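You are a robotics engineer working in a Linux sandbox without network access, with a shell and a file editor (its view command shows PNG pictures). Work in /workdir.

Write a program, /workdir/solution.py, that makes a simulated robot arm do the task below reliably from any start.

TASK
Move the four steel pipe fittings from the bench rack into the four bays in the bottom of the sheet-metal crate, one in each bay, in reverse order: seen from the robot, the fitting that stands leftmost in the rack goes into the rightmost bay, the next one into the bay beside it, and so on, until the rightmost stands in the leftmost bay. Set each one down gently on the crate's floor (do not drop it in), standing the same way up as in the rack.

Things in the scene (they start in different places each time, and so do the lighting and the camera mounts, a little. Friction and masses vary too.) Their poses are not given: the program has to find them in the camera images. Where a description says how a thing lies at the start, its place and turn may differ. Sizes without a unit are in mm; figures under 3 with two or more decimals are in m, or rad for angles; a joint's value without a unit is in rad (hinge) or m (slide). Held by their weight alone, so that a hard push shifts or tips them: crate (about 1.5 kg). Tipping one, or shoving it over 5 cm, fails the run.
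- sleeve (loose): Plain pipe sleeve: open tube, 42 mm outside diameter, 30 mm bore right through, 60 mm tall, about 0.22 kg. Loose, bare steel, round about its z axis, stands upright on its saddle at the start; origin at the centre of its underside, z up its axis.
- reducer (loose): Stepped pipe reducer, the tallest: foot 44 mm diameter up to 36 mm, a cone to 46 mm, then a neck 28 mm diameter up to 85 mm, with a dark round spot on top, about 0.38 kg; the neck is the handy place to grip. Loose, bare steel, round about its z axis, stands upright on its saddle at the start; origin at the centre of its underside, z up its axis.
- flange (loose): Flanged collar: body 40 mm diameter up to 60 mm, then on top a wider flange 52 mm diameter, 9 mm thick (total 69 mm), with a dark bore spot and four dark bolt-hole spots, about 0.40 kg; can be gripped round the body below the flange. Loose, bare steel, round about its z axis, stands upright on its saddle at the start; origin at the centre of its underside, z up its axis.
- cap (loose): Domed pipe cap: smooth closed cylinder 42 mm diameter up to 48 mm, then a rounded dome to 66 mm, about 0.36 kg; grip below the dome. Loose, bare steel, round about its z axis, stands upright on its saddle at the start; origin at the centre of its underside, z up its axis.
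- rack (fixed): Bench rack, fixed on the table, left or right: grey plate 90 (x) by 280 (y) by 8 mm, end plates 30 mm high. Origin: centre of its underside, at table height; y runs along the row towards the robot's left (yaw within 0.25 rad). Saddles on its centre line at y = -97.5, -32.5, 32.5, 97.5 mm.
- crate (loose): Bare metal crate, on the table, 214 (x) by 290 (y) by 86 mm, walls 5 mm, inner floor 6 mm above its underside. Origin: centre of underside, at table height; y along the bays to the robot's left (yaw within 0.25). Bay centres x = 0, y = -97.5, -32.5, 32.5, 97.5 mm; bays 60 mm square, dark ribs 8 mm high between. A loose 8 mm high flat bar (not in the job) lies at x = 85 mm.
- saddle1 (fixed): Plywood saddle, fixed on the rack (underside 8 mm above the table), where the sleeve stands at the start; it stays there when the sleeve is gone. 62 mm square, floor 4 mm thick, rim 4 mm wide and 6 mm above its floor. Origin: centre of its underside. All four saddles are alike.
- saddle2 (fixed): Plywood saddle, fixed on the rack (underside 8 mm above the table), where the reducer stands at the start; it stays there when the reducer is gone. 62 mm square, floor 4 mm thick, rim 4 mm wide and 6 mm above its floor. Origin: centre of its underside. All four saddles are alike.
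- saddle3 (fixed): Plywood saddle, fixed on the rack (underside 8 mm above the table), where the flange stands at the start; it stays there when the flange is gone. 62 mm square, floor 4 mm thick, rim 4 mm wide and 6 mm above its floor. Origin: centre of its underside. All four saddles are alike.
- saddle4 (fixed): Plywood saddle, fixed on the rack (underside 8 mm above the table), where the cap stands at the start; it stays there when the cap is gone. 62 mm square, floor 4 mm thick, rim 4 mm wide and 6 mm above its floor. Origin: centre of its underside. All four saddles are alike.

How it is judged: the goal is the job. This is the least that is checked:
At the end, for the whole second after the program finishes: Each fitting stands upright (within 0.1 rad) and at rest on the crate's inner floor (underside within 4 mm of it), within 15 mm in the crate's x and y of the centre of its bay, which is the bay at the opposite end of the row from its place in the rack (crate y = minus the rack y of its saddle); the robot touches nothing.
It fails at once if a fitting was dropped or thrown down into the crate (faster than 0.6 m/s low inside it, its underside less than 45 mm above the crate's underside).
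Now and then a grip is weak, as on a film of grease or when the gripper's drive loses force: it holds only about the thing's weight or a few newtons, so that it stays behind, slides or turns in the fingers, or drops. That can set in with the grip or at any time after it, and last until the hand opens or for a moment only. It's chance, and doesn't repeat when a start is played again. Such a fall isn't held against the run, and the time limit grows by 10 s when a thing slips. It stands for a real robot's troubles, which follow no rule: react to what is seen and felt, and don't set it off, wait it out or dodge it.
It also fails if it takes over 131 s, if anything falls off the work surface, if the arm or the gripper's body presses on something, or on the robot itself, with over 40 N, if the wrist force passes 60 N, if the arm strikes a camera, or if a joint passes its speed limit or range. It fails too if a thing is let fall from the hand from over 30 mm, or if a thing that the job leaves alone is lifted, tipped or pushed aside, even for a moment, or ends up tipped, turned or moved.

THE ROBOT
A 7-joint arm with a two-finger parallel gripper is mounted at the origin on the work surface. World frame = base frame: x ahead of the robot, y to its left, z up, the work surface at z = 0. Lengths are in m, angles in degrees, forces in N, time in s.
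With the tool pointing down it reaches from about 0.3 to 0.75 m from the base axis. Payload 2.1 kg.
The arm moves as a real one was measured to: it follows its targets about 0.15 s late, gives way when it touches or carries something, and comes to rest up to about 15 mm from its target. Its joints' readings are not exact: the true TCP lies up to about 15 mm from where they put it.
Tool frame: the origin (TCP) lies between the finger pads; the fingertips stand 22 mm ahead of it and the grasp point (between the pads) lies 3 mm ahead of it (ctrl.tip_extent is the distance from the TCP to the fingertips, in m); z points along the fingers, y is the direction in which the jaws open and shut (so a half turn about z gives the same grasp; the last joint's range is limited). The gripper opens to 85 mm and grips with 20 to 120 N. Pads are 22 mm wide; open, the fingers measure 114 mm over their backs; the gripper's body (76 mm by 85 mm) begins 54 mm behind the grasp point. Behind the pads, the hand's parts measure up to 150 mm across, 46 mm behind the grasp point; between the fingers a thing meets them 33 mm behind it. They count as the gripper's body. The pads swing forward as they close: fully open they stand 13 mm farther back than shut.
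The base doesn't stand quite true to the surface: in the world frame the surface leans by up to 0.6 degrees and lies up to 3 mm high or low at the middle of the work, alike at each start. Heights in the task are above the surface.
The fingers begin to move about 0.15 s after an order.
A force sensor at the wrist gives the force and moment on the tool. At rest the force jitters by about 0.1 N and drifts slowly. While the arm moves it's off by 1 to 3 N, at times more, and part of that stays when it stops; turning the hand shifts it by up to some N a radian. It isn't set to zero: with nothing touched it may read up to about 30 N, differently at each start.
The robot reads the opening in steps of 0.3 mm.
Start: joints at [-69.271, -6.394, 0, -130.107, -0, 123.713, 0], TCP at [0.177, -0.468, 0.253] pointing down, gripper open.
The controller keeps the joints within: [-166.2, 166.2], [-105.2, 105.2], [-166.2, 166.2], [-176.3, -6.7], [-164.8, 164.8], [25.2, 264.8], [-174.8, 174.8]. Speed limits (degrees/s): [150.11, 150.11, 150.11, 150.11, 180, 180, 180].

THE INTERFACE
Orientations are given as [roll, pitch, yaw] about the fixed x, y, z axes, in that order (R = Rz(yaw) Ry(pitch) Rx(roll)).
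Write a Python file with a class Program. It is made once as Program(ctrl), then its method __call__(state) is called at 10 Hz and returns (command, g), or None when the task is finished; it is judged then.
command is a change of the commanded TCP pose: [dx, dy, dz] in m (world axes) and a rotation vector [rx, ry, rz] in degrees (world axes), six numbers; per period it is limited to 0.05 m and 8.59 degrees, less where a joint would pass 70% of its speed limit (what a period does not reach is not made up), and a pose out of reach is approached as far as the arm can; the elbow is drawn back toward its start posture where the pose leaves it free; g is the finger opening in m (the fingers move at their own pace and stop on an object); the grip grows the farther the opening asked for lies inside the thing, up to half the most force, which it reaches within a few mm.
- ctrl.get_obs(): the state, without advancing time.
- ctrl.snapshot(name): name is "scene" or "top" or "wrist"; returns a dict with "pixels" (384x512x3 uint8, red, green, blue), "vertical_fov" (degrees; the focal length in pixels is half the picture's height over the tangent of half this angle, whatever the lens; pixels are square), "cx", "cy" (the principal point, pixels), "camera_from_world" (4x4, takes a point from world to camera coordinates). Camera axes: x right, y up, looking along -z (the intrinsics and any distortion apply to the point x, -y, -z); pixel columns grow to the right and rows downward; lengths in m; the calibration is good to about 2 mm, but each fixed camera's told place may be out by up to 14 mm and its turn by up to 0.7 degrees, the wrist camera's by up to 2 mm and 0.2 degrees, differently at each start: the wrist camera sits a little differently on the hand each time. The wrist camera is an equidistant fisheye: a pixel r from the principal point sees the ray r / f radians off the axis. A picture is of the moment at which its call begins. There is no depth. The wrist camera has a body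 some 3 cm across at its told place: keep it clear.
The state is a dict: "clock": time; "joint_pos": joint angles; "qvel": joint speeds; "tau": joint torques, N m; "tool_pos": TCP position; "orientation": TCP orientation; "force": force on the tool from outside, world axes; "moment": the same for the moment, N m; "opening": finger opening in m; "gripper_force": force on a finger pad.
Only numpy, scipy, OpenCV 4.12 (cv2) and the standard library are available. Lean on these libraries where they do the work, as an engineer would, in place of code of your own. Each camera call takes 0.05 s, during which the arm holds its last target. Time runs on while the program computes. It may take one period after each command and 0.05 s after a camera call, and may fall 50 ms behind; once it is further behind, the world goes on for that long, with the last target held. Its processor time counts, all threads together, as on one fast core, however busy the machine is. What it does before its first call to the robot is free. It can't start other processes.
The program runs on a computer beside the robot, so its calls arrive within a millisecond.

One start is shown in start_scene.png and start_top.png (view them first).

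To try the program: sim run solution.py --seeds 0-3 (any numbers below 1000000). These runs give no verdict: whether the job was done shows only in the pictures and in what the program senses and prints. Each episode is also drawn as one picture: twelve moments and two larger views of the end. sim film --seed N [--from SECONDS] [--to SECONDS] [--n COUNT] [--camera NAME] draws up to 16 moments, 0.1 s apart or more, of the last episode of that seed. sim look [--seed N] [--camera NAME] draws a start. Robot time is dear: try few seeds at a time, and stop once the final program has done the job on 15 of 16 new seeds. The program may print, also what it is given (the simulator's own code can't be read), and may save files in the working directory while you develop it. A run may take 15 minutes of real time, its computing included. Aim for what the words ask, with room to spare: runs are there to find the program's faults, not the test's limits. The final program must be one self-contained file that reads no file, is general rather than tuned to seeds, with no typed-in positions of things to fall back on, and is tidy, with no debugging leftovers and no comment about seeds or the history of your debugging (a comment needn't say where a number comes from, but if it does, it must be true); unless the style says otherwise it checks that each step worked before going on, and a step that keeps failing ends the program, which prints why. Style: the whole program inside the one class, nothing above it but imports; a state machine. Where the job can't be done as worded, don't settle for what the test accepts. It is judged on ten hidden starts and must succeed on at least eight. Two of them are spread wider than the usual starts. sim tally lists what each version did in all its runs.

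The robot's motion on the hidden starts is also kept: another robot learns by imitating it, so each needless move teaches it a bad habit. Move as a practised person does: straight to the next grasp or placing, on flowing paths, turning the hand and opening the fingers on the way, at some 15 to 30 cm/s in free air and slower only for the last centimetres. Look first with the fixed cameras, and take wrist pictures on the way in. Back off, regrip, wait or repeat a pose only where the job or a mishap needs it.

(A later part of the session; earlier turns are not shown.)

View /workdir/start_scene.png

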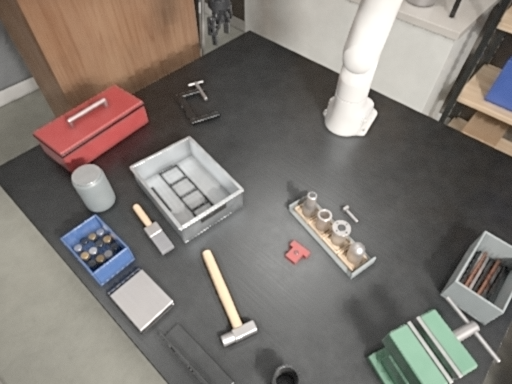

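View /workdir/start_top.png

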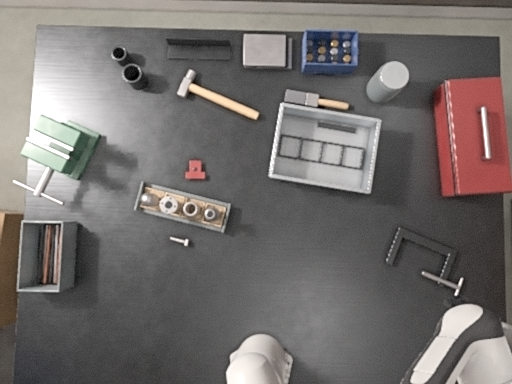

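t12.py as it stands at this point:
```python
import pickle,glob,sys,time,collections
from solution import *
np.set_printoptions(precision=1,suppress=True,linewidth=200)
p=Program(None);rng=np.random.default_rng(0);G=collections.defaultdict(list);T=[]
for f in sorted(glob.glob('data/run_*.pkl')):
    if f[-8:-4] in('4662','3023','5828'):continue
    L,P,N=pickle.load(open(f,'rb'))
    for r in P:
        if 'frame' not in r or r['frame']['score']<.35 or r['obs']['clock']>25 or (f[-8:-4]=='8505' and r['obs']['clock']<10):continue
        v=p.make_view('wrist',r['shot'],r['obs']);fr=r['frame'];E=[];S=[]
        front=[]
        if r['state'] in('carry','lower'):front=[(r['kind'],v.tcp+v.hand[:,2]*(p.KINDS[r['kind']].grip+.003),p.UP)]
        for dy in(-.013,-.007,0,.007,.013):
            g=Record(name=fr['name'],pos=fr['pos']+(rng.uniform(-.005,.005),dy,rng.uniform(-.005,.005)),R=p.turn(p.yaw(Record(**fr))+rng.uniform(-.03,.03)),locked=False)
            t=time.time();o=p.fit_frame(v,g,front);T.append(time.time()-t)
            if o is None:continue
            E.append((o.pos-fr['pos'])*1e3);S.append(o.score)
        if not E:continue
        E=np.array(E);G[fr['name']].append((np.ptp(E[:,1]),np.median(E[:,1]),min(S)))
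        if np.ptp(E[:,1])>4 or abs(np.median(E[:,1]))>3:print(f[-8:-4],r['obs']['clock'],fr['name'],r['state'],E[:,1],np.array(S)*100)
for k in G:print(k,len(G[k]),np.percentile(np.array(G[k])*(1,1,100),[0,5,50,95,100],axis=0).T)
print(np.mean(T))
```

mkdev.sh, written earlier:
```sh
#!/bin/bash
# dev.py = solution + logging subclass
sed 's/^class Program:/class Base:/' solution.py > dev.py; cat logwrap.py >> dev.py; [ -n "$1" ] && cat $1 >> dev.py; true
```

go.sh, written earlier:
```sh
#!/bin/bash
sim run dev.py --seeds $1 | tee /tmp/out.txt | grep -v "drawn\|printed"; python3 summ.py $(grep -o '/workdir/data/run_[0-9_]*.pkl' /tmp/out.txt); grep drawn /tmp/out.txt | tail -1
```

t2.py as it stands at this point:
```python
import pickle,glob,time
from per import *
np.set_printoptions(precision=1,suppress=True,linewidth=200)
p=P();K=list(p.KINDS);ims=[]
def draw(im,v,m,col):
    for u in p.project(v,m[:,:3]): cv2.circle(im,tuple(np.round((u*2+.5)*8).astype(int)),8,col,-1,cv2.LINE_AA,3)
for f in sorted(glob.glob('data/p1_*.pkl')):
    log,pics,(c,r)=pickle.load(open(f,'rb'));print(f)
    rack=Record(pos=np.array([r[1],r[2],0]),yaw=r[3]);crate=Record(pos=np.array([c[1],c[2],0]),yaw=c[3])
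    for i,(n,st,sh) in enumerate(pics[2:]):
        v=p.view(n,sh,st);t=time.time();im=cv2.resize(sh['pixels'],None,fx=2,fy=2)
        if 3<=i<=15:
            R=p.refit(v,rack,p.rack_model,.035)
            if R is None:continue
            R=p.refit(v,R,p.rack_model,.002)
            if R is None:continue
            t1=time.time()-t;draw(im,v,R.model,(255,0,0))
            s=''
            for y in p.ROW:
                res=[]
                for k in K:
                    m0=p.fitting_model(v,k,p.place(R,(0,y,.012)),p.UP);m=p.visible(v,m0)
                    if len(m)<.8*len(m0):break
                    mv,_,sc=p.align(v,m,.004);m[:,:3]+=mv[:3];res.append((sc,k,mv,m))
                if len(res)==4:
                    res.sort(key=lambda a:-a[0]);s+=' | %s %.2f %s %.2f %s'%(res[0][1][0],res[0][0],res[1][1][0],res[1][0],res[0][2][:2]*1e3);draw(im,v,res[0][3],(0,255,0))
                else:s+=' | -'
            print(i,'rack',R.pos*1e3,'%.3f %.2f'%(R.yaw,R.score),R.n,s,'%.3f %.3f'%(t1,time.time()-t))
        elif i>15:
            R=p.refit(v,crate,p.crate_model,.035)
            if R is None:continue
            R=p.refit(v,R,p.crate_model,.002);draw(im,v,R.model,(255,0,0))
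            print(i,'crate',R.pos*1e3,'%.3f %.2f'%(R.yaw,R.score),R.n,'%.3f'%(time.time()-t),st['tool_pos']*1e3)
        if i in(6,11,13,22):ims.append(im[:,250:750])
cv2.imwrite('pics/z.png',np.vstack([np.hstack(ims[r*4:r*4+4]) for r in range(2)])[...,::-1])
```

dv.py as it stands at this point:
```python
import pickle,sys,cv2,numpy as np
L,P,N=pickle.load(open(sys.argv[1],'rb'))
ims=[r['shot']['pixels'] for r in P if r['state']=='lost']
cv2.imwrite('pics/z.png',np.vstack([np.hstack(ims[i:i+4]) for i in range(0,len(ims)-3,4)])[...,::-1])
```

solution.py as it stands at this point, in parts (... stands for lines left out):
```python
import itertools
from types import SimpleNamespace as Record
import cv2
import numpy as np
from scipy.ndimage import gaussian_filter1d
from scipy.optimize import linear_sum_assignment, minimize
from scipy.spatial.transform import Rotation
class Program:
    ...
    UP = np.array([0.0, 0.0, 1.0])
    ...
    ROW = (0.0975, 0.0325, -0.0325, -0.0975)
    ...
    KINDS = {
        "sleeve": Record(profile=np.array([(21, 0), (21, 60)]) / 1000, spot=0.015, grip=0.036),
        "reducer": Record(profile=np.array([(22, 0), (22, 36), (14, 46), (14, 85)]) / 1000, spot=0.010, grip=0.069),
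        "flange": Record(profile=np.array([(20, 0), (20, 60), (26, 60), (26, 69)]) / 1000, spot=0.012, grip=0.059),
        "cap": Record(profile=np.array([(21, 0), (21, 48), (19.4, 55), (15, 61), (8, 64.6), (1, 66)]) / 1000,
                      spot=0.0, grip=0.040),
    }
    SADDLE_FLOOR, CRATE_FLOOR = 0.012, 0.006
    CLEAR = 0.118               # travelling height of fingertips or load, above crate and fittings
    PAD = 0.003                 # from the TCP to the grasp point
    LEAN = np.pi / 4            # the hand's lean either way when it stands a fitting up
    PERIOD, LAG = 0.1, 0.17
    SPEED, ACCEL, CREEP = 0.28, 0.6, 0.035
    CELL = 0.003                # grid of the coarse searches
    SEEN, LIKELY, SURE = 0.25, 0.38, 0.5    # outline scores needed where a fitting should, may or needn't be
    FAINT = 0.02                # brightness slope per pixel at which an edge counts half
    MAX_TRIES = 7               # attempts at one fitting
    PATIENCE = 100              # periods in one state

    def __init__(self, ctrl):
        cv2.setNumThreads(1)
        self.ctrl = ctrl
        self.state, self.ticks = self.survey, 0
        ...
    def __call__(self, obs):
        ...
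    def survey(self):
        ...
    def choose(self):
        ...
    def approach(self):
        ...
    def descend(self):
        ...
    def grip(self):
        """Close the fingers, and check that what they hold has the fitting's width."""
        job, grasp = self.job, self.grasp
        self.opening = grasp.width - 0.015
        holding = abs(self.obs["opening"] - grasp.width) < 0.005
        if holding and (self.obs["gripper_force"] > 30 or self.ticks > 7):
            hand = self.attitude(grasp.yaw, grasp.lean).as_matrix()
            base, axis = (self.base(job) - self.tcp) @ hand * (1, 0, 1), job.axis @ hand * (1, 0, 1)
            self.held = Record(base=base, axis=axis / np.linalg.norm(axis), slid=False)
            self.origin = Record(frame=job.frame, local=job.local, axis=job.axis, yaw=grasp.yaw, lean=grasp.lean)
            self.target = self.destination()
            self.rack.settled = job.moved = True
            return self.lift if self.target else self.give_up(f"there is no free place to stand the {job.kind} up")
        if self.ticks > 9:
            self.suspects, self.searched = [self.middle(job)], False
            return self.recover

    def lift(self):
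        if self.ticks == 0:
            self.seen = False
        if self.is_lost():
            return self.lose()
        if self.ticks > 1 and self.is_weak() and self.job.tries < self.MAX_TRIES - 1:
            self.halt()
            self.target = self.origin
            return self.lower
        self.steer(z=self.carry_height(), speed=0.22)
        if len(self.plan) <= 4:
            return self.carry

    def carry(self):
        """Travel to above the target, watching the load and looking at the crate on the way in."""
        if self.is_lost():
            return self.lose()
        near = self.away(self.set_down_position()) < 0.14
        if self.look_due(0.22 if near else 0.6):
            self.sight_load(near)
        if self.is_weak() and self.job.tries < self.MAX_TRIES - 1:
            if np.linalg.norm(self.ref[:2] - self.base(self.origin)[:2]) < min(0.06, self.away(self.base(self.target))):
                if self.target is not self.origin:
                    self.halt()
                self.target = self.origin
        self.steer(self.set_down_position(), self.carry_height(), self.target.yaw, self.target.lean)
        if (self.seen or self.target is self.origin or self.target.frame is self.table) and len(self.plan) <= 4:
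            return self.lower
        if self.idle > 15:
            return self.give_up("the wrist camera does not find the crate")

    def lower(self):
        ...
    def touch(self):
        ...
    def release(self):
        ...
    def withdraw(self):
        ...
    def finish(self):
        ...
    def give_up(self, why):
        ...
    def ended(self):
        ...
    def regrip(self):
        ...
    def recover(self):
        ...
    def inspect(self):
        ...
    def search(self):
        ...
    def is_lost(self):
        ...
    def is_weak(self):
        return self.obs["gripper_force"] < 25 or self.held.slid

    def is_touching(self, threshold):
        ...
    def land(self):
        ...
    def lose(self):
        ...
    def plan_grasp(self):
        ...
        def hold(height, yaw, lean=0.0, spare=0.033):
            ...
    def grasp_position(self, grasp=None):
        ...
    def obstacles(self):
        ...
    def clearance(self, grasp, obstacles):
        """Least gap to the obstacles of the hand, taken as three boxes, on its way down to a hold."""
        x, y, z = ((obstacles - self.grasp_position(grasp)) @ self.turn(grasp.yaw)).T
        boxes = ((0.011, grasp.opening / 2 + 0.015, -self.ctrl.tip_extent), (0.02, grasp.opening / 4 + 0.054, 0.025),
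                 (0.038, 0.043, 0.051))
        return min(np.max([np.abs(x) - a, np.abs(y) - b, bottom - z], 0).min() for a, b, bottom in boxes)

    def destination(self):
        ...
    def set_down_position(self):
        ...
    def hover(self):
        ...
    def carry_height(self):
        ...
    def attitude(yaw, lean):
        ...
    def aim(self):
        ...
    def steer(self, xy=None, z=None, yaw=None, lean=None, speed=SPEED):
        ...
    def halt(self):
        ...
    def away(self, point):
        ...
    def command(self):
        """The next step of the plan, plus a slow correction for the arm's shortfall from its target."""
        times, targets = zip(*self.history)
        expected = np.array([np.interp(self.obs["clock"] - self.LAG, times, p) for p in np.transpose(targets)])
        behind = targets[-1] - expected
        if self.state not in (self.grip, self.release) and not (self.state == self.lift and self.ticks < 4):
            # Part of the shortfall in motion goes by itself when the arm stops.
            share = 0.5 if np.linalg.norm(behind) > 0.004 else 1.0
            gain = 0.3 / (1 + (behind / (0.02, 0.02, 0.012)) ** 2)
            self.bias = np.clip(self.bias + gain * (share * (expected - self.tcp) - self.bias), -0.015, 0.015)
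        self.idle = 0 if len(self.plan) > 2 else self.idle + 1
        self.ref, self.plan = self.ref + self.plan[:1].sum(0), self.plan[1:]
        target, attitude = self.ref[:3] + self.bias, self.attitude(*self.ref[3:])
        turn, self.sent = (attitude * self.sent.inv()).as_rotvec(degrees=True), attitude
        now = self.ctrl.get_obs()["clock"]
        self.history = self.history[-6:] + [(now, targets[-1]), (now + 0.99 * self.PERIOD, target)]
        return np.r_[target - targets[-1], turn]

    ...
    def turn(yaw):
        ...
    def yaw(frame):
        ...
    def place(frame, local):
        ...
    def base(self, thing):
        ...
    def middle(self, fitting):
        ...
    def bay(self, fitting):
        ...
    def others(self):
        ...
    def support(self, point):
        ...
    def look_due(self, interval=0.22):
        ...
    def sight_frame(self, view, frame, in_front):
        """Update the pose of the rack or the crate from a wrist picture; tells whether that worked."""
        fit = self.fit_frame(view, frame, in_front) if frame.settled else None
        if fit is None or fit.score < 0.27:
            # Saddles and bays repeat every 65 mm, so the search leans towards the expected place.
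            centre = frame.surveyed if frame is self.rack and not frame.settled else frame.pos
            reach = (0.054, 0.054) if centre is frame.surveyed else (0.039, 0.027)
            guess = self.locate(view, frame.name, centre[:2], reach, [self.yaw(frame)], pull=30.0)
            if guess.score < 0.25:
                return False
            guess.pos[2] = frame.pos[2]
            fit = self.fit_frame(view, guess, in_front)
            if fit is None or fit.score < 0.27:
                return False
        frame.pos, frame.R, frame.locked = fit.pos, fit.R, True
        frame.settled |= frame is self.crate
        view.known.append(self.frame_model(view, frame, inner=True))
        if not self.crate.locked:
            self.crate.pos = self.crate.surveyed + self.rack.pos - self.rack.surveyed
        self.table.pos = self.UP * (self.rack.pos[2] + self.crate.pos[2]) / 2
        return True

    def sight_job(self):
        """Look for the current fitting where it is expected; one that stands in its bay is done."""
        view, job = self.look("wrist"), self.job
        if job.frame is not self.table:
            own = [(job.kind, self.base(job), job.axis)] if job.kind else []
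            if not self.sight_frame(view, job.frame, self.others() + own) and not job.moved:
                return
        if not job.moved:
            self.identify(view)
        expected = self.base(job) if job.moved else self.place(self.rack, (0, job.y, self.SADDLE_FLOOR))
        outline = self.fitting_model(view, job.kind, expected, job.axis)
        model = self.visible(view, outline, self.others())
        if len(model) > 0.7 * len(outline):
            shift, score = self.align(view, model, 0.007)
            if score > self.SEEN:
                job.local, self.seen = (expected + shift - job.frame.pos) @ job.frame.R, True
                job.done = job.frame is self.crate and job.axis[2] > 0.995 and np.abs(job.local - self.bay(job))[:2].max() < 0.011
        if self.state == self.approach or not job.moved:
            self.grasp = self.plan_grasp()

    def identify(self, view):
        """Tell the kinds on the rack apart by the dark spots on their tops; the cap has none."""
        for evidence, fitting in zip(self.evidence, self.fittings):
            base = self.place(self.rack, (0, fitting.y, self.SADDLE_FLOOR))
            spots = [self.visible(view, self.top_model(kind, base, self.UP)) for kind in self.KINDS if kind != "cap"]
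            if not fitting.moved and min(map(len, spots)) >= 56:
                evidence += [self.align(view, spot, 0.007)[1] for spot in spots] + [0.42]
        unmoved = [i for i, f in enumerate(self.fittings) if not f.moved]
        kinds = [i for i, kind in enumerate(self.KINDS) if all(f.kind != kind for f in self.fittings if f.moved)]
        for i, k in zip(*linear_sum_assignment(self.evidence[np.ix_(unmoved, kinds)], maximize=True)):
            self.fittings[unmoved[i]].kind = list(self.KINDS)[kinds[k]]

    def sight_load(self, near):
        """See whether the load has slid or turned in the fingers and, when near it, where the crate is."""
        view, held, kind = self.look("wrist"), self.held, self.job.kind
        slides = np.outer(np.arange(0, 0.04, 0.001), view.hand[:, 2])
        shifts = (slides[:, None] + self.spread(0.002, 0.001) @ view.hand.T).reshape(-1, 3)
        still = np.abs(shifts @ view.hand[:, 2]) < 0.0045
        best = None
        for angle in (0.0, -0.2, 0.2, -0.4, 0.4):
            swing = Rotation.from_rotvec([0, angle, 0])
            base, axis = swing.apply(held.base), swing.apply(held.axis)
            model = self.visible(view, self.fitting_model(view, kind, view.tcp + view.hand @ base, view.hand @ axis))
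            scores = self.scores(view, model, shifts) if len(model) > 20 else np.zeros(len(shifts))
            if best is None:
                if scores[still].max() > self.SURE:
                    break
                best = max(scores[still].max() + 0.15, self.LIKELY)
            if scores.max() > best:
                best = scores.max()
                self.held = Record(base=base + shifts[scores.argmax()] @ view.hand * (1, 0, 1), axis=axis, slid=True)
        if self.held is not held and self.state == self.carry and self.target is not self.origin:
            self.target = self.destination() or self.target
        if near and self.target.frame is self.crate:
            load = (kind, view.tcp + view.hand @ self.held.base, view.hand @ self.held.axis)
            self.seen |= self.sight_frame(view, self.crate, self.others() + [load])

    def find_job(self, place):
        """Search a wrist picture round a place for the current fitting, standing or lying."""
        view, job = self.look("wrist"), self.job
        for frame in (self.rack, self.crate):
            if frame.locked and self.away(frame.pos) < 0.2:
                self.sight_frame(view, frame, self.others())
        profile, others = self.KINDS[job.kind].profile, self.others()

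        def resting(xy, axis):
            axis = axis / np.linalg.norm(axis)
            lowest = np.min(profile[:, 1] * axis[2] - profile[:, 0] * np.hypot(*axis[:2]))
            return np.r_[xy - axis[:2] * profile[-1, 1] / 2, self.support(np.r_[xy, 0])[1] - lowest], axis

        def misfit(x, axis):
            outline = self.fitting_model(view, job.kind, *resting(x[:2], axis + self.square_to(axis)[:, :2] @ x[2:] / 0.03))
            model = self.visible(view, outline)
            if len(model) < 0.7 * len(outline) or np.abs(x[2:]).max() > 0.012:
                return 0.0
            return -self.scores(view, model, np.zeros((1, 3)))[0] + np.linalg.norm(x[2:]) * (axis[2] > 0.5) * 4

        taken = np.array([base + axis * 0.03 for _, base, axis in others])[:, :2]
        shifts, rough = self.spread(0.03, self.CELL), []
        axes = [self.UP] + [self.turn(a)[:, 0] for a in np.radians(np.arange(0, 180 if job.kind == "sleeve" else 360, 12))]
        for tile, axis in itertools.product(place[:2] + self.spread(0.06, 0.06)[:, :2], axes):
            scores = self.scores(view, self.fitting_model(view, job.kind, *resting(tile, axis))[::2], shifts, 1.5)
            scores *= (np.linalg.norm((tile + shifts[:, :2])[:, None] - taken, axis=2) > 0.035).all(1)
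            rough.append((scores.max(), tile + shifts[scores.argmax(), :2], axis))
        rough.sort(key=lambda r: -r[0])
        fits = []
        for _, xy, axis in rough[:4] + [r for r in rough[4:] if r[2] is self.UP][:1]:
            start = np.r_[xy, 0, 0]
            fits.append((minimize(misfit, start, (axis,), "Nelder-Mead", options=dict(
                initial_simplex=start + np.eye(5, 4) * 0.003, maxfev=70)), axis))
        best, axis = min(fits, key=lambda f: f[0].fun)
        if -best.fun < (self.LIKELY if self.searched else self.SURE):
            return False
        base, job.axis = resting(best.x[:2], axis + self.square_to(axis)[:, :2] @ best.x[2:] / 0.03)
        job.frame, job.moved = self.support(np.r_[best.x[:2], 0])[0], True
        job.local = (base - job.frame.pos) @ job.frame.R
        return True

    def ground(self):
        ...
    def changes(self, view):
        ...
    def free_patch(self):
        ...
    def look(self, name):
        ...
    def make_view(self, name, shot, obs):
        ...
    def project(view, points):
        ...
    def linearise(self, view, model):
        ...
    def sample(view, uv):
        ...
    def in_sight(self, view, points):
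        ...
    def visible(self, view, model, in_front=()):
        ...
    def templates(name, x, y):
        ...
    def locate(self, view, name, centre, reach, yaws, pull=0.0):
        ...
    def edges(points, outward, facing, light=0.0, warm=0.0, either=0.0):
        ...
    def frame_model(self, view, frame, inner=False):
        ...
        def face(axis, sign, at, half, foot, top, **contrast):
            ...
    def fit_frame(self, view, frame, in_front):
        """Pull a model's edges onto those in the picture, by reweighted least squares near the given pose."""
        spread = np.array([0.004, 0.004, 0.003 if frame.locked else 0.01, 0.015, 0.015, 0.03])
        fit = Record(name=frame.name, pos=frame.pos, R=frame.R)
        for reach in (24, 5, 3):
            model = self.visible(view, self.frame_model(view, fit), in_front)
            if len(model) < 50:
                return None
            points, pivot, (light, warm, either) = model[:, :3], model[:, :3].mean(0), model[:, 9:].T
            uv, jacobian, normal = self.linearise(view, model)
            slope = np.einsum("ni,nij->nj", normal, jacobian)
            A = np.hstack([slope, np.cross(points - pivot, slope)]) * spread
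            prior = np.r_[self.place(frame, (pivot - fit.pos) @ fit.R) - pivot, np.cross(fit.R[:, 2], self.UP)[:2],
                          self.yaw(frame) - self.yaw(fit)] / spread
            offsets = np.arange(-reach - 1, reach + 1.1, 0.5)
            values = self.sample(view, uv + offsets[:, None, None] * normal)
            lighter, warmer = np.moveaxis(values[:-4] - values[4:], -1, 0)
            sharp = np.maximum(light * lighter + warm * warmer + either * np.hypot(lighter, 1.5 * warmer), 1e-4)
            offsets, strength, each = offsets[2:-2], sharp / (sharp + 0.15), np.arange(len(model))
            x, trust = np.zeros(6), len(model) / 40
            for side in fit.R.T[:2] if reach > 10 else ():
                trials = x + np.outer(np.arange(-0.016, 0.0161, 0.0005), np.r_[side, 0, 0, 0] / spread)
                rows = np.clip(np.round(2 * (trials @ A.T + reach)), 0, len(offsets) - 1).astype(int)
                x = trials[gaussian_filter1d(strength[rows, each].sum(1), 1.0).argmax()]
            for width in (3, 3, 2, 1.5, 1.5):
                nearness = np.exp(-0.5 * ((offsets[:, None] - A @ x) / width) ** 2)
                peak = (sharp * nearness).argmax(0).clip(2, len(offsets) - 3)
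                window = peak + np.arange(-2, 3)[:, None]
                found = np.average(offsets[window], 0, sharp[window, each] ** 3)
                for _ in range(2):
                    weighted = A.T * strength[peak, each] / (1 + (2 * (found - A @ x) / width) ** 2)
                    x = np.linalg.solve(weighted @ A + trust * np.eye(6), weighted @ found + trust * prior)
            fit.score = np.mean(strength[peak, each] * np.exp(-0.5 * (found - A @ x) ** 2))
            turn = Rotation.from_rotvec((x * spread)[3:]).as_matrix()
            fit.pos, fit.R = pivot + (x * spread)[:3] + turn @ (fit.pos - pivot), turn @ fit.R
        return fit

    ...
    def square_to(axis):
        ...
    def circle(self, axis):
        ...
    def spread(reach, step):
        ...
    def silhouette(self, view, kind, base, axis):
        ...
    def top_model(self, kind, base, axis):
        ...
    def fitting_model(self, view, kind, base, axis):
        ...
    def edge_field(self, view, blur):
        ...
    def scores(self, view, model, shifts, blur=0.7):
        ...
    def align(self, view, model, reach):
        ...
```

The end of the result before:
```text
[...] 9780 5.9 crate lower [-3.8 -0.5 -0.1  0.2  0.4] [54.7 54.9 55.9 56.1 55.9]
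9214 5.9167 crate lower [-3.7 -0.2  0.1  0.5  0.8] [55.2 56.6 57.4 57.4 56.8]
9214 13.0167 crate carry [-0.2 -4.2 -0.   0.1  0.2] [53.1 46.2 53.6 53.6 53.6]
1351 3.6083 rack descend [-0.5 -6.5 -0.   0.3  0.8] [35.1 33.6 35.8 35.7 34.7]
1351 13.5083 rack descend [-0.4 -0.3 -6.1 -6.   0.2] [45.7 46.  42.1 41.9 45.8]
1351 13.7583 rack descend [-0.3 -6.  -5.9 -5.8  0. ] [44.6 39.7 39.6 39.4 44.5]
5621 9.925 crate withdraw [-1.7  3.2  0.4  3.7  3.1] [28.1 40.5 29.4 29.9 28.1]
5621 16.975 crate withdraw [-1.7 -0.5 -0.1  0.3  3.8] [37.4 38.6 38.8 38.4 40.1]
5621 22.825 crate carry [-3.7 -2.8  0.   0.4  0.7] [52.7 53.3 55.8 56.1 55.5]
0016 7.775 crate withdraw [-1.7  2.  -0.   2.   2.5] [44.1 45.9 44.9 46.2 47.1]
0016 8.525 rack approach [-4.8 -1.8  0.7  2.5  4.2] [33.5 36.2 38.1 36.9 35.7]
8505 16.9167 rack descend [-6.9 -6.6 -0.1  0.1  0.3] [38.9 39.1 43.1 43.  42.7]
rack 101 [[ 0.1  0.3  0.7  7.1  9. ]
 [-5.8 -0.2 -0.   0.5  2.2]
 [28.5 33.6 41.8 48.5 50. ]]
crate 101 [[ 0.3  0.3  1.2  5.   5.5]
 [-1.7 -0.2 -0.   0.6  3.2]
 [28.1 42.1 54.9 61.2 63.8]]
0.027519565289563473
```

```bash
cd /workdir; python3 - <<'E'
s=open('solution.py').read()
s=s.replace("for reach in (24, 5, 3):","for reach, scan in ((24, 0.016), (16, 0.010), (3, 0.0)):")
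s=s.replace("            for side in fit.R.T[:2] if reach > 10 else ():\n                trials = x + np.outer(np.arange(-0.016, 0.0161, 0.0005)","            for side in fit.R.T[:2]:\n                trials = x + np.outer(np.arange(-scan, scan + 1e-4, 0.0005)")
s=s.replace("x = trials[gaussian_filter1d(strength[rows, each].sum(1), 1.0).argmax()]","merit = gaussian_filter1d(strength[rows, each].sum(1), 1.0) - 0.1 * trust * ((trials - prior) ** 2).sum(1)\n                x = trials[merit.argmax()]")
s=s.replace("np.array([0.004, 0.004, 0.003 if frame.locked else 0.01, 0.015, 0.015, 0.03])","np.r_[(0.005, 0.005, 0.003) if frame.locked else (0.015, 0.015, 0.01), 0.015, 0.015, 0.03]")
open('solution.py','w').write(s)
E
export OMP_NUM_THREADS=1 OPENBLAS_NUM_THREADS=1; python3 t12.py
```

```text
8378 3.5 rack descend [4.3 4.4 4.5 4.4 4.4] [34.2 34.3 33.8 34.1 34.1]
8378 6.9 crate lower [3.6 3.6 3.6 3.7 3.7] [39.4 39.5 39.6 39.3 39.6]
6554 24.6083 crate carry [-0.2 -3.8  0.2  0.3  0.2] [50.5 49.3 51.  51.2 51. ]
5621 16.975 crate withdraw [ 3.4 -0.1  3.5  3.5  3.5] [39.9 38.6 40.1 40.2 40. ]
rack 101 [[ 0.   0.   0.1  0.2  0.7]
 [-0.2 -0.2 -0.   0.5  4.4]
 [32.4 35.8 42.8 48.9 50.4]]
crate 101 [[ 0.   0.   0.1  0.6  4. ]
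 [-0.7 -0.2  0.   0.7  3.6]
 [29.3 44.9 56.1 62.  63.9]]
0.030161687171105112
```

```bash
cd /workdir; python3 - <<'E'
s=open('solution.py').read()
s=s.replace("fit.score < 0.27","fit.score < 0.23")
a=s.index("        unmoved = [i for");b=s.index("    def sight_load")
s=s[:a]+'''        for fitting, k in zip(self.fittings, linear_sum_assignment(self.evidence, maximize=True)[1]):
            fitting.kind = list(self.KINDS)[k]

'''+s[b:]
s=s.replace("self.align(view, spot, 0.007)","self.align(view, spot, 0.009)").replace("self.align(view, model, 0.007)","self.align(view, model, 0.008)")
s=s.replace('["gripper_force"] < 25 or','["gripper_force"] < 45 or')
s=s.replace('''        if holding and (self.obs["gripper_force"] > 30 or self.ticks > 7):''','''        if holding and (self.obs["gripper_force"] > 45 or self.ticks > 7):''')
s=s.replace("share = 0.5 if np.linalg.norm(behind) > 0.004 else 1.0","share = 0.5 if np.linalg.norm(behind) > 0.009 else 1.0")
s=s.replace('''            self.rack.settled = job.moved = True
''','''            self.rack.settled = job.moved = True
            if self.is_weak():
                self.target = self.origin
                return self.release
''')
s=s.replace('''        return self.obs["gripper_force"] < 45 or self.held.slid''','''        """Whether the grip is failing, while there are tries left for a fresh one."""
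        return (self.obs["gripper_force"] < 45 or self.held.slid) and self.job.tries < self.MAX_TRIES - 2''')
s=s.replace(" and self.job.tries < self.MAX_TRIES - 1:",":")
s=s.replace('''            if len(model) < 0.7 * len(outline) or np.abs(x[2:]).max() > 0.012:
                return 0.0
''','''            if len(model) < 0.7 * len(outline) or np.abs(x[2:]).max() > 0.012:
                return 0.0
''')
s=s.replace('''            scores = self.scores(view, self.fitting_model(view, job.kind, *resting(tile, axis))[::2], shifts, 1.5)
''','''            base, _ = resting(tile, axis)
            scores = self.scores(view, self.fitting_model(view, job.kind, base, axis)[::2], shifts, 1.5)
            if axis is not self.UP:
                back = base + np.outer(np.linspace(0.2, 0.8, 5) * profile[-1, 1], axis) + self.UP * profile[0, 0]
                scores *= self.sample(view, self.project(view, back + shifts[:, None]))[..., 1].mean(1) < wood
''').replace("        shifts, rough = self.spread(0.03, self.CELL), []\n","        shifts, rough, wood = self.spread(0.03, self.CELL), [], np.median(view.image[..., 1]) + 0.12\n")
open('solution.py','w').write(s)
E
cat > ex3.py <<'E'

class Program(Program):
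    """injects drops: (fitting index, fraction of the way left)"""
    def __call__(s, obs):
        r=super().__call__(obs)
        if r is None: return r
        if not hasattr(s,'inj'): s.inj=dict(INJ); s.left=0
        if s.state==s.carry:
            i=[f is s.job for f in s.fittings].index(True)
            d=s.away(s.base(s.target)); d0=np.linalg.norm((s.base(s.target)-s.base(s.origin))[:2])
            if i in s.inj and d<s.inj[i]*d0+.05: del s.inj[i]; s.left=2; s.note('DROP',s.job.kind,s.tcp*1e3)
        if s.left>0: s.left-=1; return r[0], s.grasp.width+.006
        return r
    def is_weak(s):
        return super().is_weak() and not any(n[1][:4]=='DROP' and s.obs['clock']-n[0]<1 for n in s.N)
E
(echo "INJ={0:.55,2:.25}"; cat ex3.py) > /tmp/ex.py; ./mkdev.sh /tmp/ex.py; ./go.sh 5,9,10
```

```text
seed 5: ran (22.44 s, 0.94 s of it while the program computed)
  peaks (forces smoothed over 0.04 s; joint_speed as a share of its limit): {'wrist_N': 9.15, 'joint_speed': 0.36}
    The sleeve slipped from the fingers.
    Stopped: there is no room for the fingers round the sleeve.
    log /workdir/data/run_218257_8505.pkl
seed 9: stopped at 112.56 s: the program stopped with an error, or used up its computing time (112.56 s, 3.61 s of it while the program computed)
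  peaks (forces smoothed over 0.04 s; joint_speed as a share of its limit): {'wrist_N': 10.48, 'joint_speed': 0.63}
    Traceback (most recent call last):
      File "/workdir/dev.py", line 988, in __call__
        r=super().__call__(obs)
      File "/workdir/dev.py", line 978, in __call__
        if r is None or 129<obs['clock']<129.15: s.save()
                                                 ~~~~~~^^
      File "/workdir/dev.py", line 982, in save
        pickle.dump((s.L,s.P,s.N),open(n,'wb')); print('log',n)
        ~~~~~~~~~~~^^^^^^^^^^^^^^^^^^^^^^^^^^^^
    OSError: [Errno 27] File too large
    The reducer slipped from the fingers.
    The flange slipped from the fingers.
    All four fittings stand in their bays.
seed 10: ran (50.09 s, 1.69 s of it while the program computed)
  peaks (forces smoothed over 0.04 s; joint_speed as a share of its limit): {'wrist_N': 10.34, 'joint_speed': 0.63}
    The flange slipped from the fingers.
    The reducer slipped from the fingers.
    Stopped: there is no room for the fingers round the reducer.
    log /workdir/data/run_218368_1340.pkl
3 run
/workdir/data/run_218257_8505.pkl 21.1 s
   appro@0.0 desce@3.3 grip@4.6 lift@5.0 carry@5.5 recov@7.4 inspe@7.5 appro@8.3 desce@10.4 grip@11.8 recov@12.8 inspe@13.5 searc@15.6 inspe@18.0 appro@20.6 ended@21.1
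   grip [ 3.6  0.2 -2.1]  set
  
   6.8 DROP sleeve [528.7  38.2 156.6]
   8.3 FIND True [499.3 -91.5   0. ] crate [ 506.6 -195.7   31.6] [-95.6  26.5  12.2]
   15.6 FIND False [ 459.4 -214.8   32.5] crate [ 489.3 -224.3   28.6] [-95.6  26.5  12.2]
   18.0 CHANGES [[444. -28.  20.]
 [520. 208.  20.]
 [372. -64.  20.]]
   20.6 FIND True [444. -28.  20.] table [459.5 -38.6  24.6] [-96.  28.   1.]
   min align [(0.28, 'sleeve', 'crate'), (0.28, 'sleeve', 'crate'), (0.29, 'sleeve', 'crate')] min fit [0.42, 0.53, 0.53] max cpu 1415
   WEAK [(7.1, 'carry', 0, 46), (7.2, 'carry', 0, 48), (7.3, 'carry', 0, 42), (7.4, 'carry', 0, 28)]
/workdir/data/run_218368_1340.pkl 48.8 s
   appro@0.0 desce@2.2 grip@3.2 lift@3.7 carry@4.2 recov@5.6 inspe@5.7 appro@6.5 desce@8.2 grip@9.5 lift@9.9 carry@10.5 lower@11.8 touch@12.9 relea@13.2 withd@13.5 inspe@14.1 appro@15.7 desce@17.8 grip@19.2 lift@19.7 carry@20.4 lower@22.9 touch@23.9 relea@24.2 withd@24.5 appro@25.0 desce@26.2 grip@27.4 lift@27.9 carry@28.5 lower@30.3 touch@31.2 relea@31.9 withd@32.2 appro@32.7 desce@34.2 grip@35.5 lift@35.9 carry@36.4 lower@38.2 touch@39.2 relea@39.9 withd@40.2 appro@40.8 desce@42.8 grip@43.8 lift@44.2 carry@44.7 lower@47.1 recov@47.3 inspe@47.4 appro@48.0 ended@48.8
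   grip [ 0.7 -3.7  0.5] [-1.2 -0.7 -1.6] [ 1.7 -1.1  1.0] [ 1.2 -1.7  0.0] [ 1.9 -0.3  1.4] [1.7 0.9 1.9]  set [-4.5  1.7  8.5] [-1.5  2.5  5.7] [-0.6  0.0 -0.2] [-0.1 -0.4  2.5]
   DONE flange [-1.8  1.   0. ] DONE sleeve [-0.3 -1.6 -0. ]
   5.0 DROP flange [ 581.4 -123.8  177.4]
   6.5 FIND True [532.9  -7.7   0. ] table [ 496.  -125.8   36.6] [ 57.2  80.7 -14.3]
   15.7 FIND True [ 250.8 -258.2   27. ] table [ 275.6 -233.    23.7] [-73.6 -67.5   5.4]
   46.7 DROP reducer [512.7  44.7 190.3]
   48.0 FIND True [482.4 172.8   0. ] crate [392.3 291.9  28.5] [  5.4 -99.8   4.5]
   min align [(0.29, 'flange', 'table'), (0.3, 'flange', 'table'), (0.36, 'flange', 'table')] min fit [0.39, 0.42, 0.47] max cpu 1781
   WEAK [(5.2, 'carry', 0, 56), (5.3, 'carry', 0, 58), (5.5, 'carry', 0, 45), (5.6, 'carry', 0, 37), (46.9, 'carry', 0, 33), (47.1, 'carry', 0, 34), (47.2, 'lower', 0, 28), (47.3, 'lower', 0, 13)]
seed 10 drawn, picture: /workdir/pics/film_34_10.png
```

```bash
cd /workdir; find data -name 'run_*' -size +90M -delete; du -sh data; sed -i "s/pickle.dump((s.L,s.P,s.N)/pickle.dump((s.L,s.P if len(s.P)<140 else s.P[:1]+[r for r in s.P[1:] if r['state'] not in ('carry','lower')][-135:],s.N)/" logwrap.py
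cat > fv.py <<'E'
import pickle,sys,cv2,numpy as np
from solution import *
p=Program(None);ims=[]
for f in sys.argv[1:]:
  L,P,N=pickle.load(open(f,'rb'))
  for r in [r for r in P if r['state'] in('inspect','search')]:
    v=p.make_view(r['name'],r['shot'],r['obs']);im=cv2.resize(r['shot']['pixels'],(660,495),interpolation=cv2.INTER_CUBIC)
    for m in r['models']:
        for u in p.project(v,m): cv2.circle(im,tuple(np.round((u*660/512)*8).astype(int)),7,(0,255,0),-1,cv2.LINE_AA,3)
    cv2.putText(im,'%s %.2f %s'%(f[-8:-4],r['obs']['clock'],r['kind']),(5,25),0,.8,(255,255,0),2);ims.append(im)
ims=ims[:12]
while len(ims)%3:ims.append(ims[0]*0)
cv2.imwrite('pics/z.png',np.vstack([np.hstack(ims[i:i+3]) for i in range(0,len(ims),3)])[...,::-1])
E
python3 fv.py data/run_218257_8505.pkl data/run_218368_1340.pkl; ls -la data | grep run_2183
```

View /workdir/pics/z.png

View /workdir/pics/film_34_9.png

```text
545M	data
-rw-r--r-- 1 agent agent 52556345 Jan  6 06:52 run_218368_1340.pkl
```

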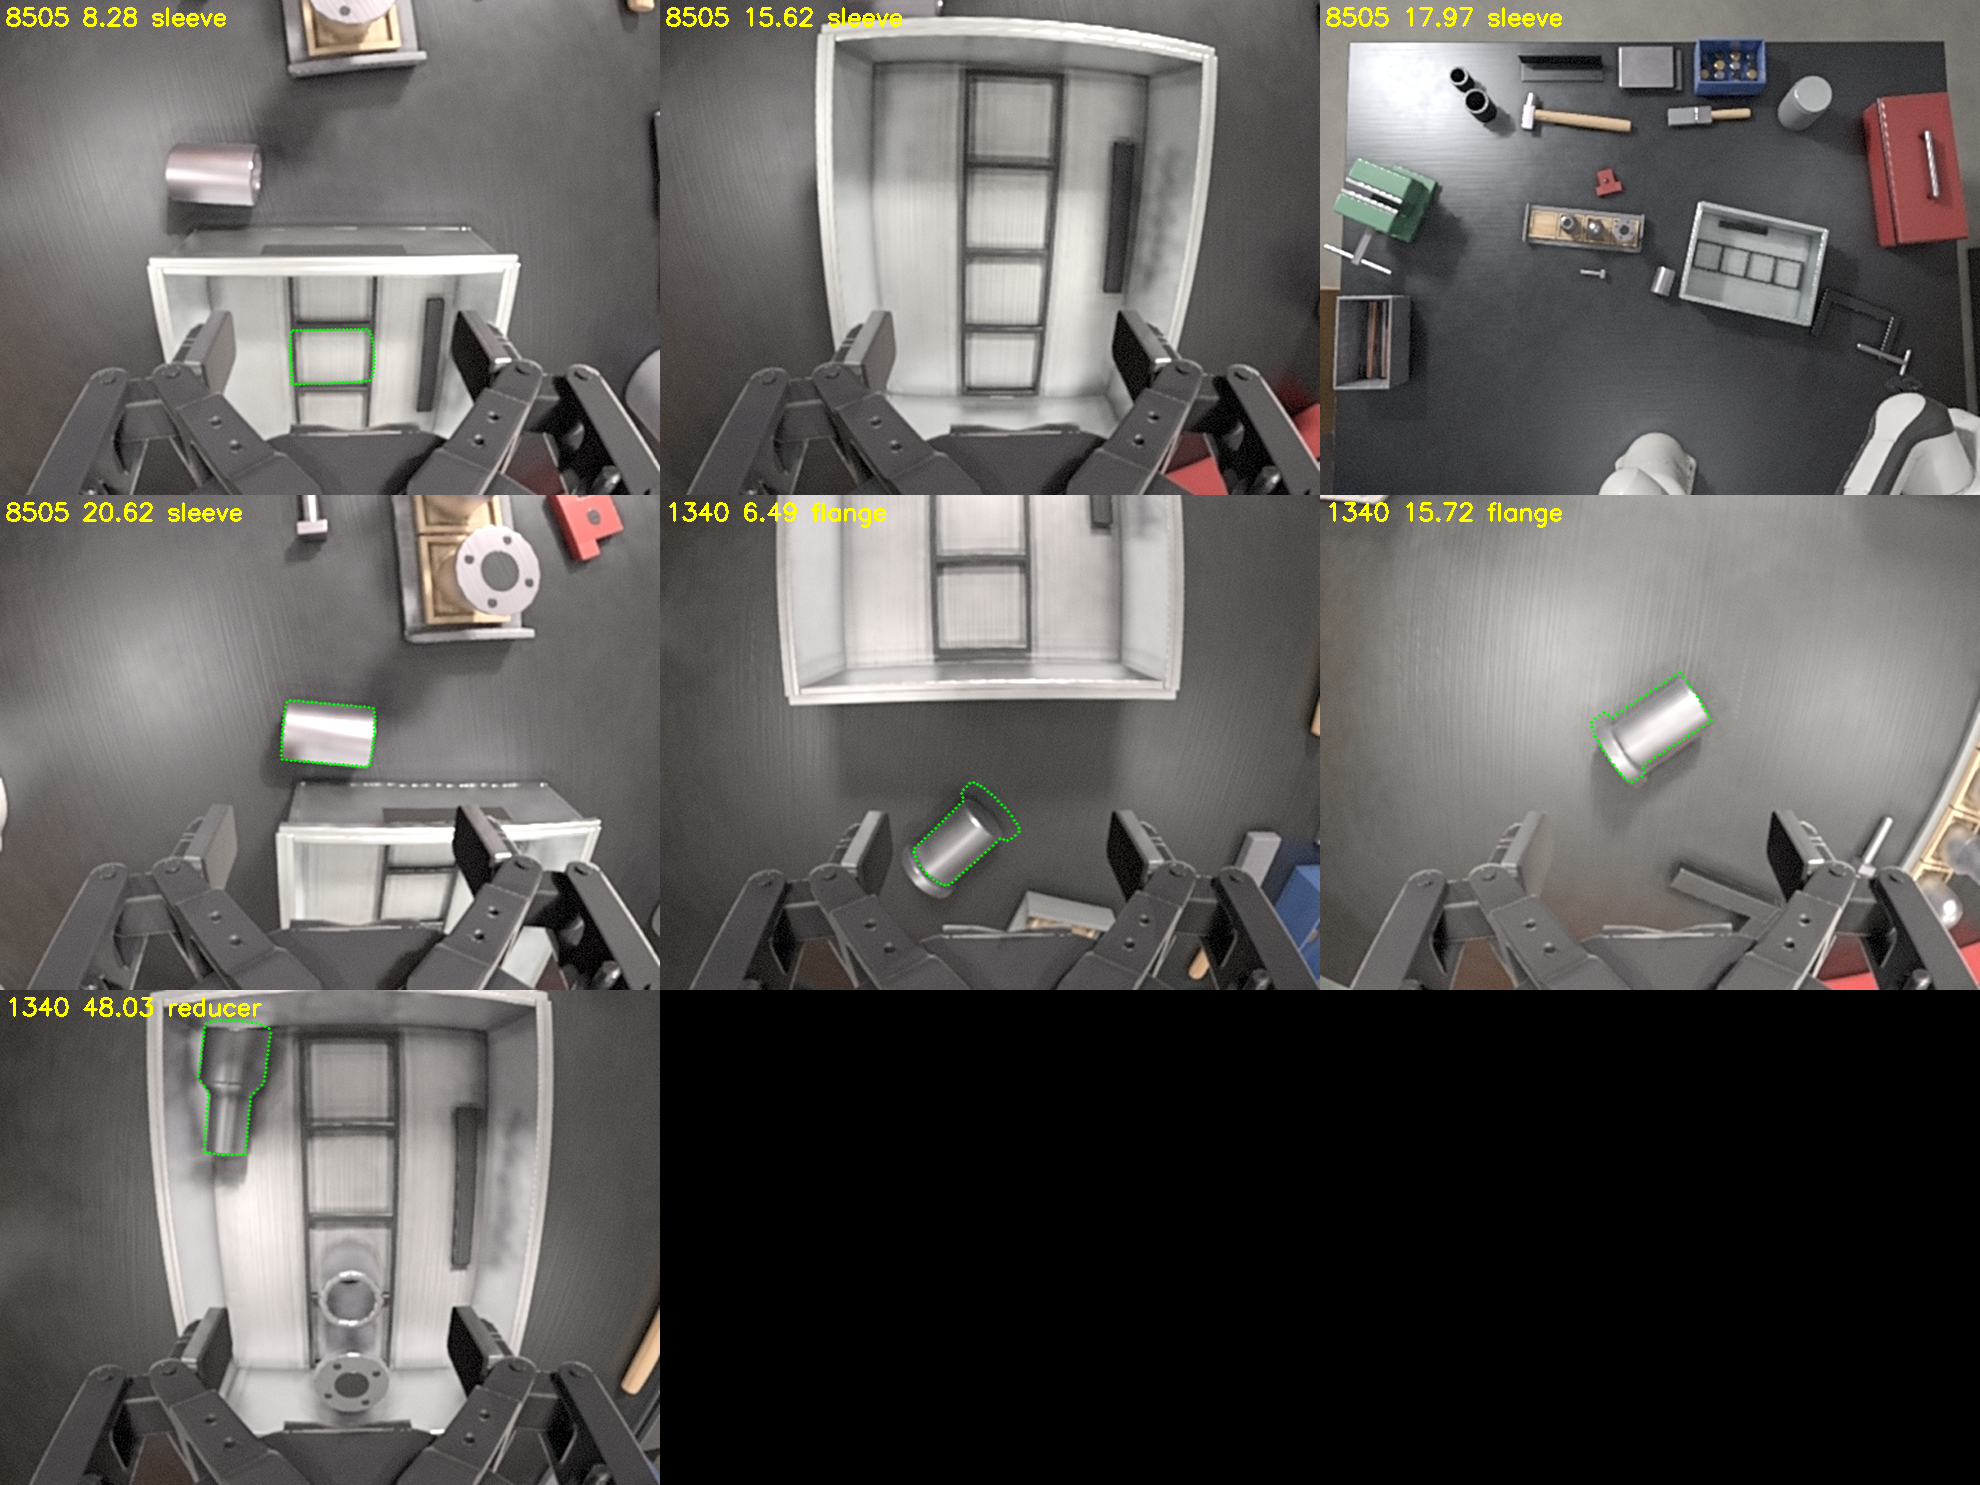

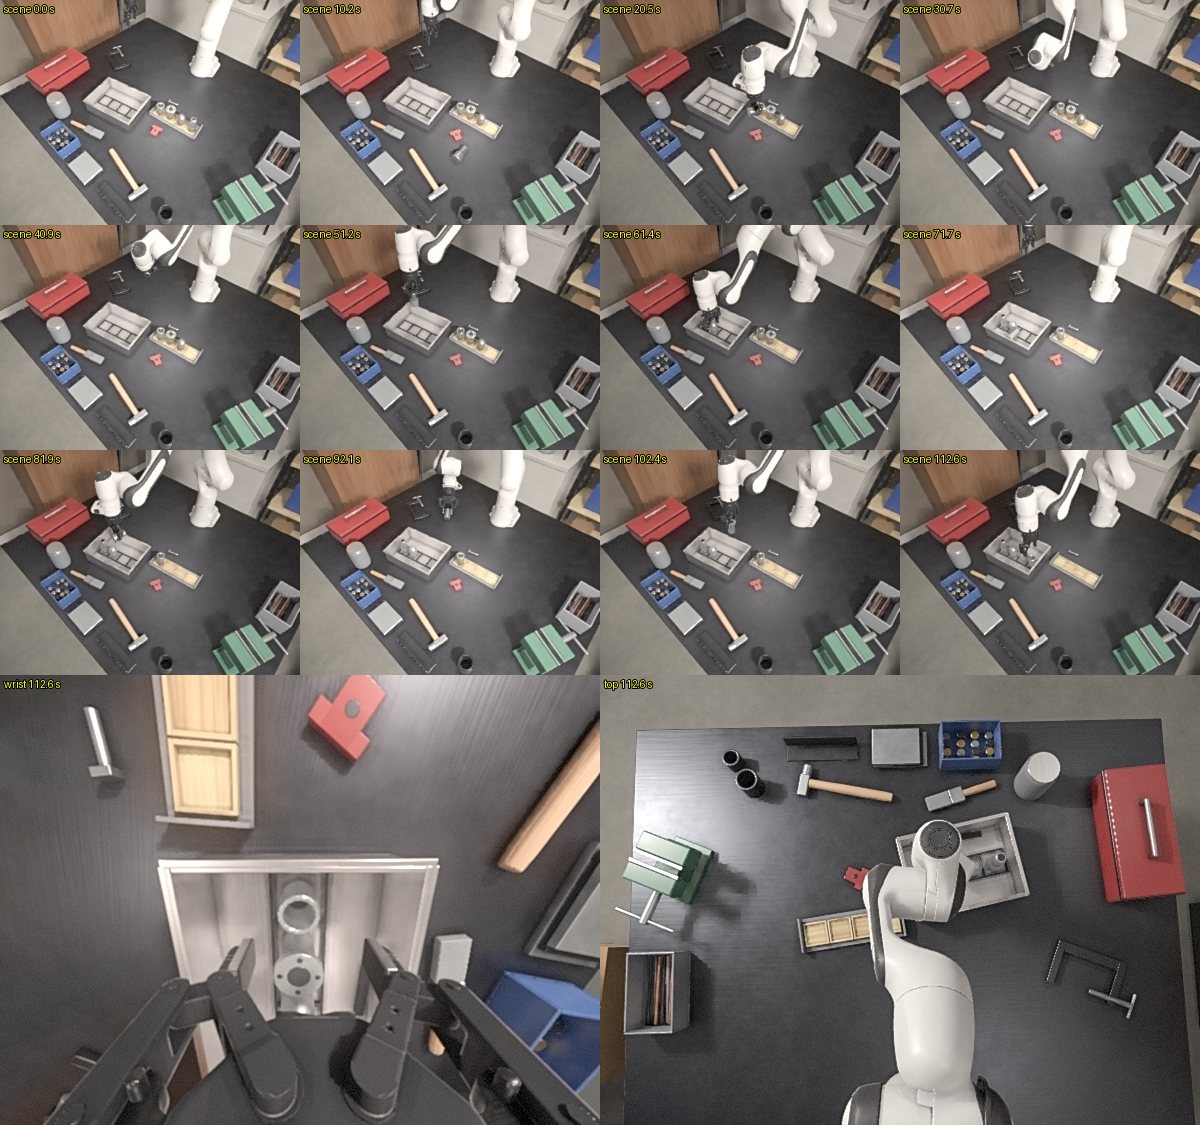

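```bash
cd /workdir; python3 - <<'E'
s=open('solution.py').read()
s=s.replace('''            if frame.locked and self.away(frame.pos) < 0.2:
                self.sight_frame(view, frame, self.others())
''','''            if self.away(frame.pos) < 0.3 and not self.sight_frame(view, frame, self.others()):
                view.known.append(self.frame_model(view, frame, inner=True))
''')
s=s.replace('''        fits = []
        for _, xy, axis in rough[:4] + [r for r in rough[4:] if r[2] is self.UP][:1]:
''','''        upright = next(r for r in rough if r[2] is self.UP)
        score, xy, axis = next(r for r in rough if r[2] is not self.UP)
        fits = []
        for _, xy, axis in [r for r in rough[:3] if r is not upright] + [upright, (score, xy, -axis)]:
''')
s=s.replace("MAX_TRIES = 7","MAX_TRIES = 9").replace("grasp.opening / 4 + 0.054","grasp.opening / 7 + 0.063")
open('solution.py','w').write(s)
E
sed -i 's/len(s.P)<140/len(s.P)<105/; s/\[-135:\]/[-100:]/' logwrap.py; rm data/run_2167* data/run_216463*; ./mkdev.sh; ./go.sh 11-16
```

```text
seed 11: ran (33.71 s, 0.06 s of it while the program computed)
  peaks (forces smoothed over 0.04 s; joint_speed as a share of its limit): {'wrist_N': 11.45, 'joint_speed': 0.3}
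    All four fittings stand in their bays.
    log /workdir/data/run_219181_5943.pkl
seed 12: ran (39.27 s, 0.07 s of it while the program computed)
  peaks (forces smoothed over 0.04 s; joint_speed as a share of its limit): {'wrist_N': 9.38, 'joint_speed': 0.38}
    All four fittings stand in their bays.
    log /workdir/data/run_219113_6966.pkl
seed 13: ran (36.97 s, 0.07 s of it while the program computed)
  peaks (forces smoothed over 0.04 s; joint_speed as a share of its limit): {'wrist_N': 9.27, 'joint_speed': 0.38}
    All four fittings stand in their bays.
    log /workdir/data/run_219105_0272.pkl
seed 14: ran (33.42 s, 0.07 s of it while the program computed)
  peaks (forces smoothed over 0.04 s; joint_speed as a share of its limit): {'wrist_N': 11.29, 'joint_speed': 0.31}
    All four fittings stand in their bays.
    log /workdir/data/run_219105_3868.pkl
seed 15: ran (34.05 s, 0.1 s of it while the program computed)
  peaks (forces smoothed over 0.04 s; joint_speed as a share of its limit): {'wrist_N': 9.18, 'joint_speed': 0.31}
    All four fittings stand in their bays.
    log /workdir/data/run_219298_6827.pkl
seed 16: ran (34.13 s, 0.07 s of it while the program computed)
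  peaks (forces smoothed over 0.04 s; joint_speed as a share of its limit): {'wrist_N': 8.91, 'joint_speed': 0.34}
    All four fittings stand in their bays.
    log /workdir/data/run_219251_2027.pkl
6 run
/workdir/data/run_219181_5943.pkl 32.4 s
   grip [ 1.4 -2.8 -0.1] [ 1.9 -0.6  1.2] [ 1.9 -0.2  0.8] [2.3 0.3 0.6]  set [-4.5 -0.5 11.4] [-3.2 -0.8  3.2] [-1.3 -0.9  1.3] [-0.5 -1.3  1.2]
   DONE reducer [-0.8 -1.2 -0. ] DONE flange [-0.2 -0.7 -0. ] DONE sleeve [ 3.6 -1.1 -0. ] DONE cap [ 3.1 -0.4 -0. ]
   min align [(0.34, 'cap', 'crate'), (0.4, 'cap', 'rack'), (0.43, 'cap', 'rack')] min fit [0.33, 0.35, 0.36] max cpu 150
/workdir/data/run_219113_6966.pkl 38.0 s
   grip [ 3.2  1.6 -3.1] [ 2.6 -0.3  0.6] [ 1.2 -0.6  1.8] [ 0.9 -0.6  2.0]  set [0.1 1.4 3.1] [-0.5  2.3  2.3] [-1.2  1.8  0.7] [-0.7  0.2  1.1]
   DONE cap [0.1 1.  0. ] DONE flange [-0.5  0.9  0. ] DONE reducer [-1.9 -0.7 -0. ] DONE sleeve [ 1.8 -0.4 -0. ]
   min align [(0.4, 'cap', 'rack'), (0.42, 'cap', 'rack'), (0.46, 'cap', 'rack')] min fit [0.4, 0.46, 0.5] max cpu 182
/workdir/data/run_219105_0272.pkl 35.7 s
   grip [ 3.5  0.8 -3.4] [ 2.6 -0.1 -0.2] [ 1.5 -0.0  0.3] [ 1.1 -0.2  1.2]  set [0.4 0.8 2.3] [-0.4  1.1  1.7] [ 0.1 -0.0  0.9] [-2.4  0.6  1.2]
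   DONE cap [1.7 1.4 0. ] DONE flange [1.4 2.7 0. ] DONE reducer [ 1.5 -3.4 -0. ] DONE sleeve [ 1.2 -0.7 -0. ]
   min align [(0.34, 'cap', 'rack'), (0.34, 'cap', 'rack'), (0.36, 'cap', 'rack')] min fit [0.38, 0.43, 0.45] max cpu 198
/workdir/data/run_219105_3868.pkl 32.1 s
   grip [ 2.6  0.0 -3.5] [ 0.5 -0.4  1.6] [ 0.4 -0.4  1.8] [1.3 0.0 1.7]  set [-0.9  0.6  3.2] [-1.8  1.6  1.9] [-1.7  0.7  1.5] [-0.9 -0.4  1.6]
   DONE cap [-0.7 -6.  -0.1] DONE reducer [-1.6  0.5  0. ] DONE flange [-0.6 -1.9 -0. ] DONE sleeve [ 0.2 -1.4 -0. ]
   min align [(0.38, 'cap', 'rack'), (0.4, 'flange', 'rack'), (0.47, 'cap', 'rack')] min fit [0.36, 0.37, 0.38] max cpu 221
/workdir/data/run_219298_6827.pkl 32.8 s
   grip [ 2.7 -2.3 -1.1] [ 3.1 -0.5  0.7] [ 1.8 -0.0  0.9] [ 2.4  0.4 -0.2]  set [-1.0 -0.5  2.8] [-0.7 -0.6  2.8] [-0.0 -1.0  0.3] [ 0.4 -1.3  0.1]
   DONE reducer [-1.4 -3.8 -0. ] DONE cap [ 1.5 -2.6  0. ] DONE sleeve [-0.3 -0.   0. ] DONE flange [-0.   0.3  0. ]
   min align [(0.42, 'cap', 'rack'), (0.43, 'cap', 'rack'), (0.44, 'reducer', 'rack')] min fit [0.29, 0.31, 0.32] max cpu 157
/workdir/data/run_219251_2027.pkl 32.8 s
   grip [ 3.2  0.8 -2.8] [ 2.1 -0.5  0.7] [ 2.3 -0.0  0.5] [1.9 0.1 0.8]  set [-0.7  0.8  1.8] [ 0.5 -0.3  1.5] [-2.4  0.2  1.1] [-2.2 -0.3  0.7]
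   DONE sleeve [-0.4 -0.3 -0. ] DONE reducer [0.2 1.  0. ] DONE cap [1.  3.5 0. ] DONE flange [-0.9 -2.9 -0. ]
   min align [(0.41, 'cap', 'rack'), (0.41, 'cap', 'rack'), (0.42, 'flange', 'rack')] min fit [0.41, 0.42, 0.42] max cpu 161
   WEAK [(6.4, 'carry', 37, 41), (6.5, 'carry', 37, 41), (6.6, 'carry', 37, 41), (6.7, 'carry', 37, 41), (6.8, 'carry', 37, 41), (6.9, 'carry', 37, 41), (7.1, 'carry', 37, 41), (7.2, 'carry', 37, 41), (7.3, 'carry', 37, 41), (7.4, 'carry', 37, 41), (7.5, 'carry', 37, 41), (7.6, 'carry', 37, 41), (7.7, 'carry', 37, 41), (7.8, 'carry', 37, 41)]
seed 16 drawn, picture: /workdir/pics/film_40_16.png
```

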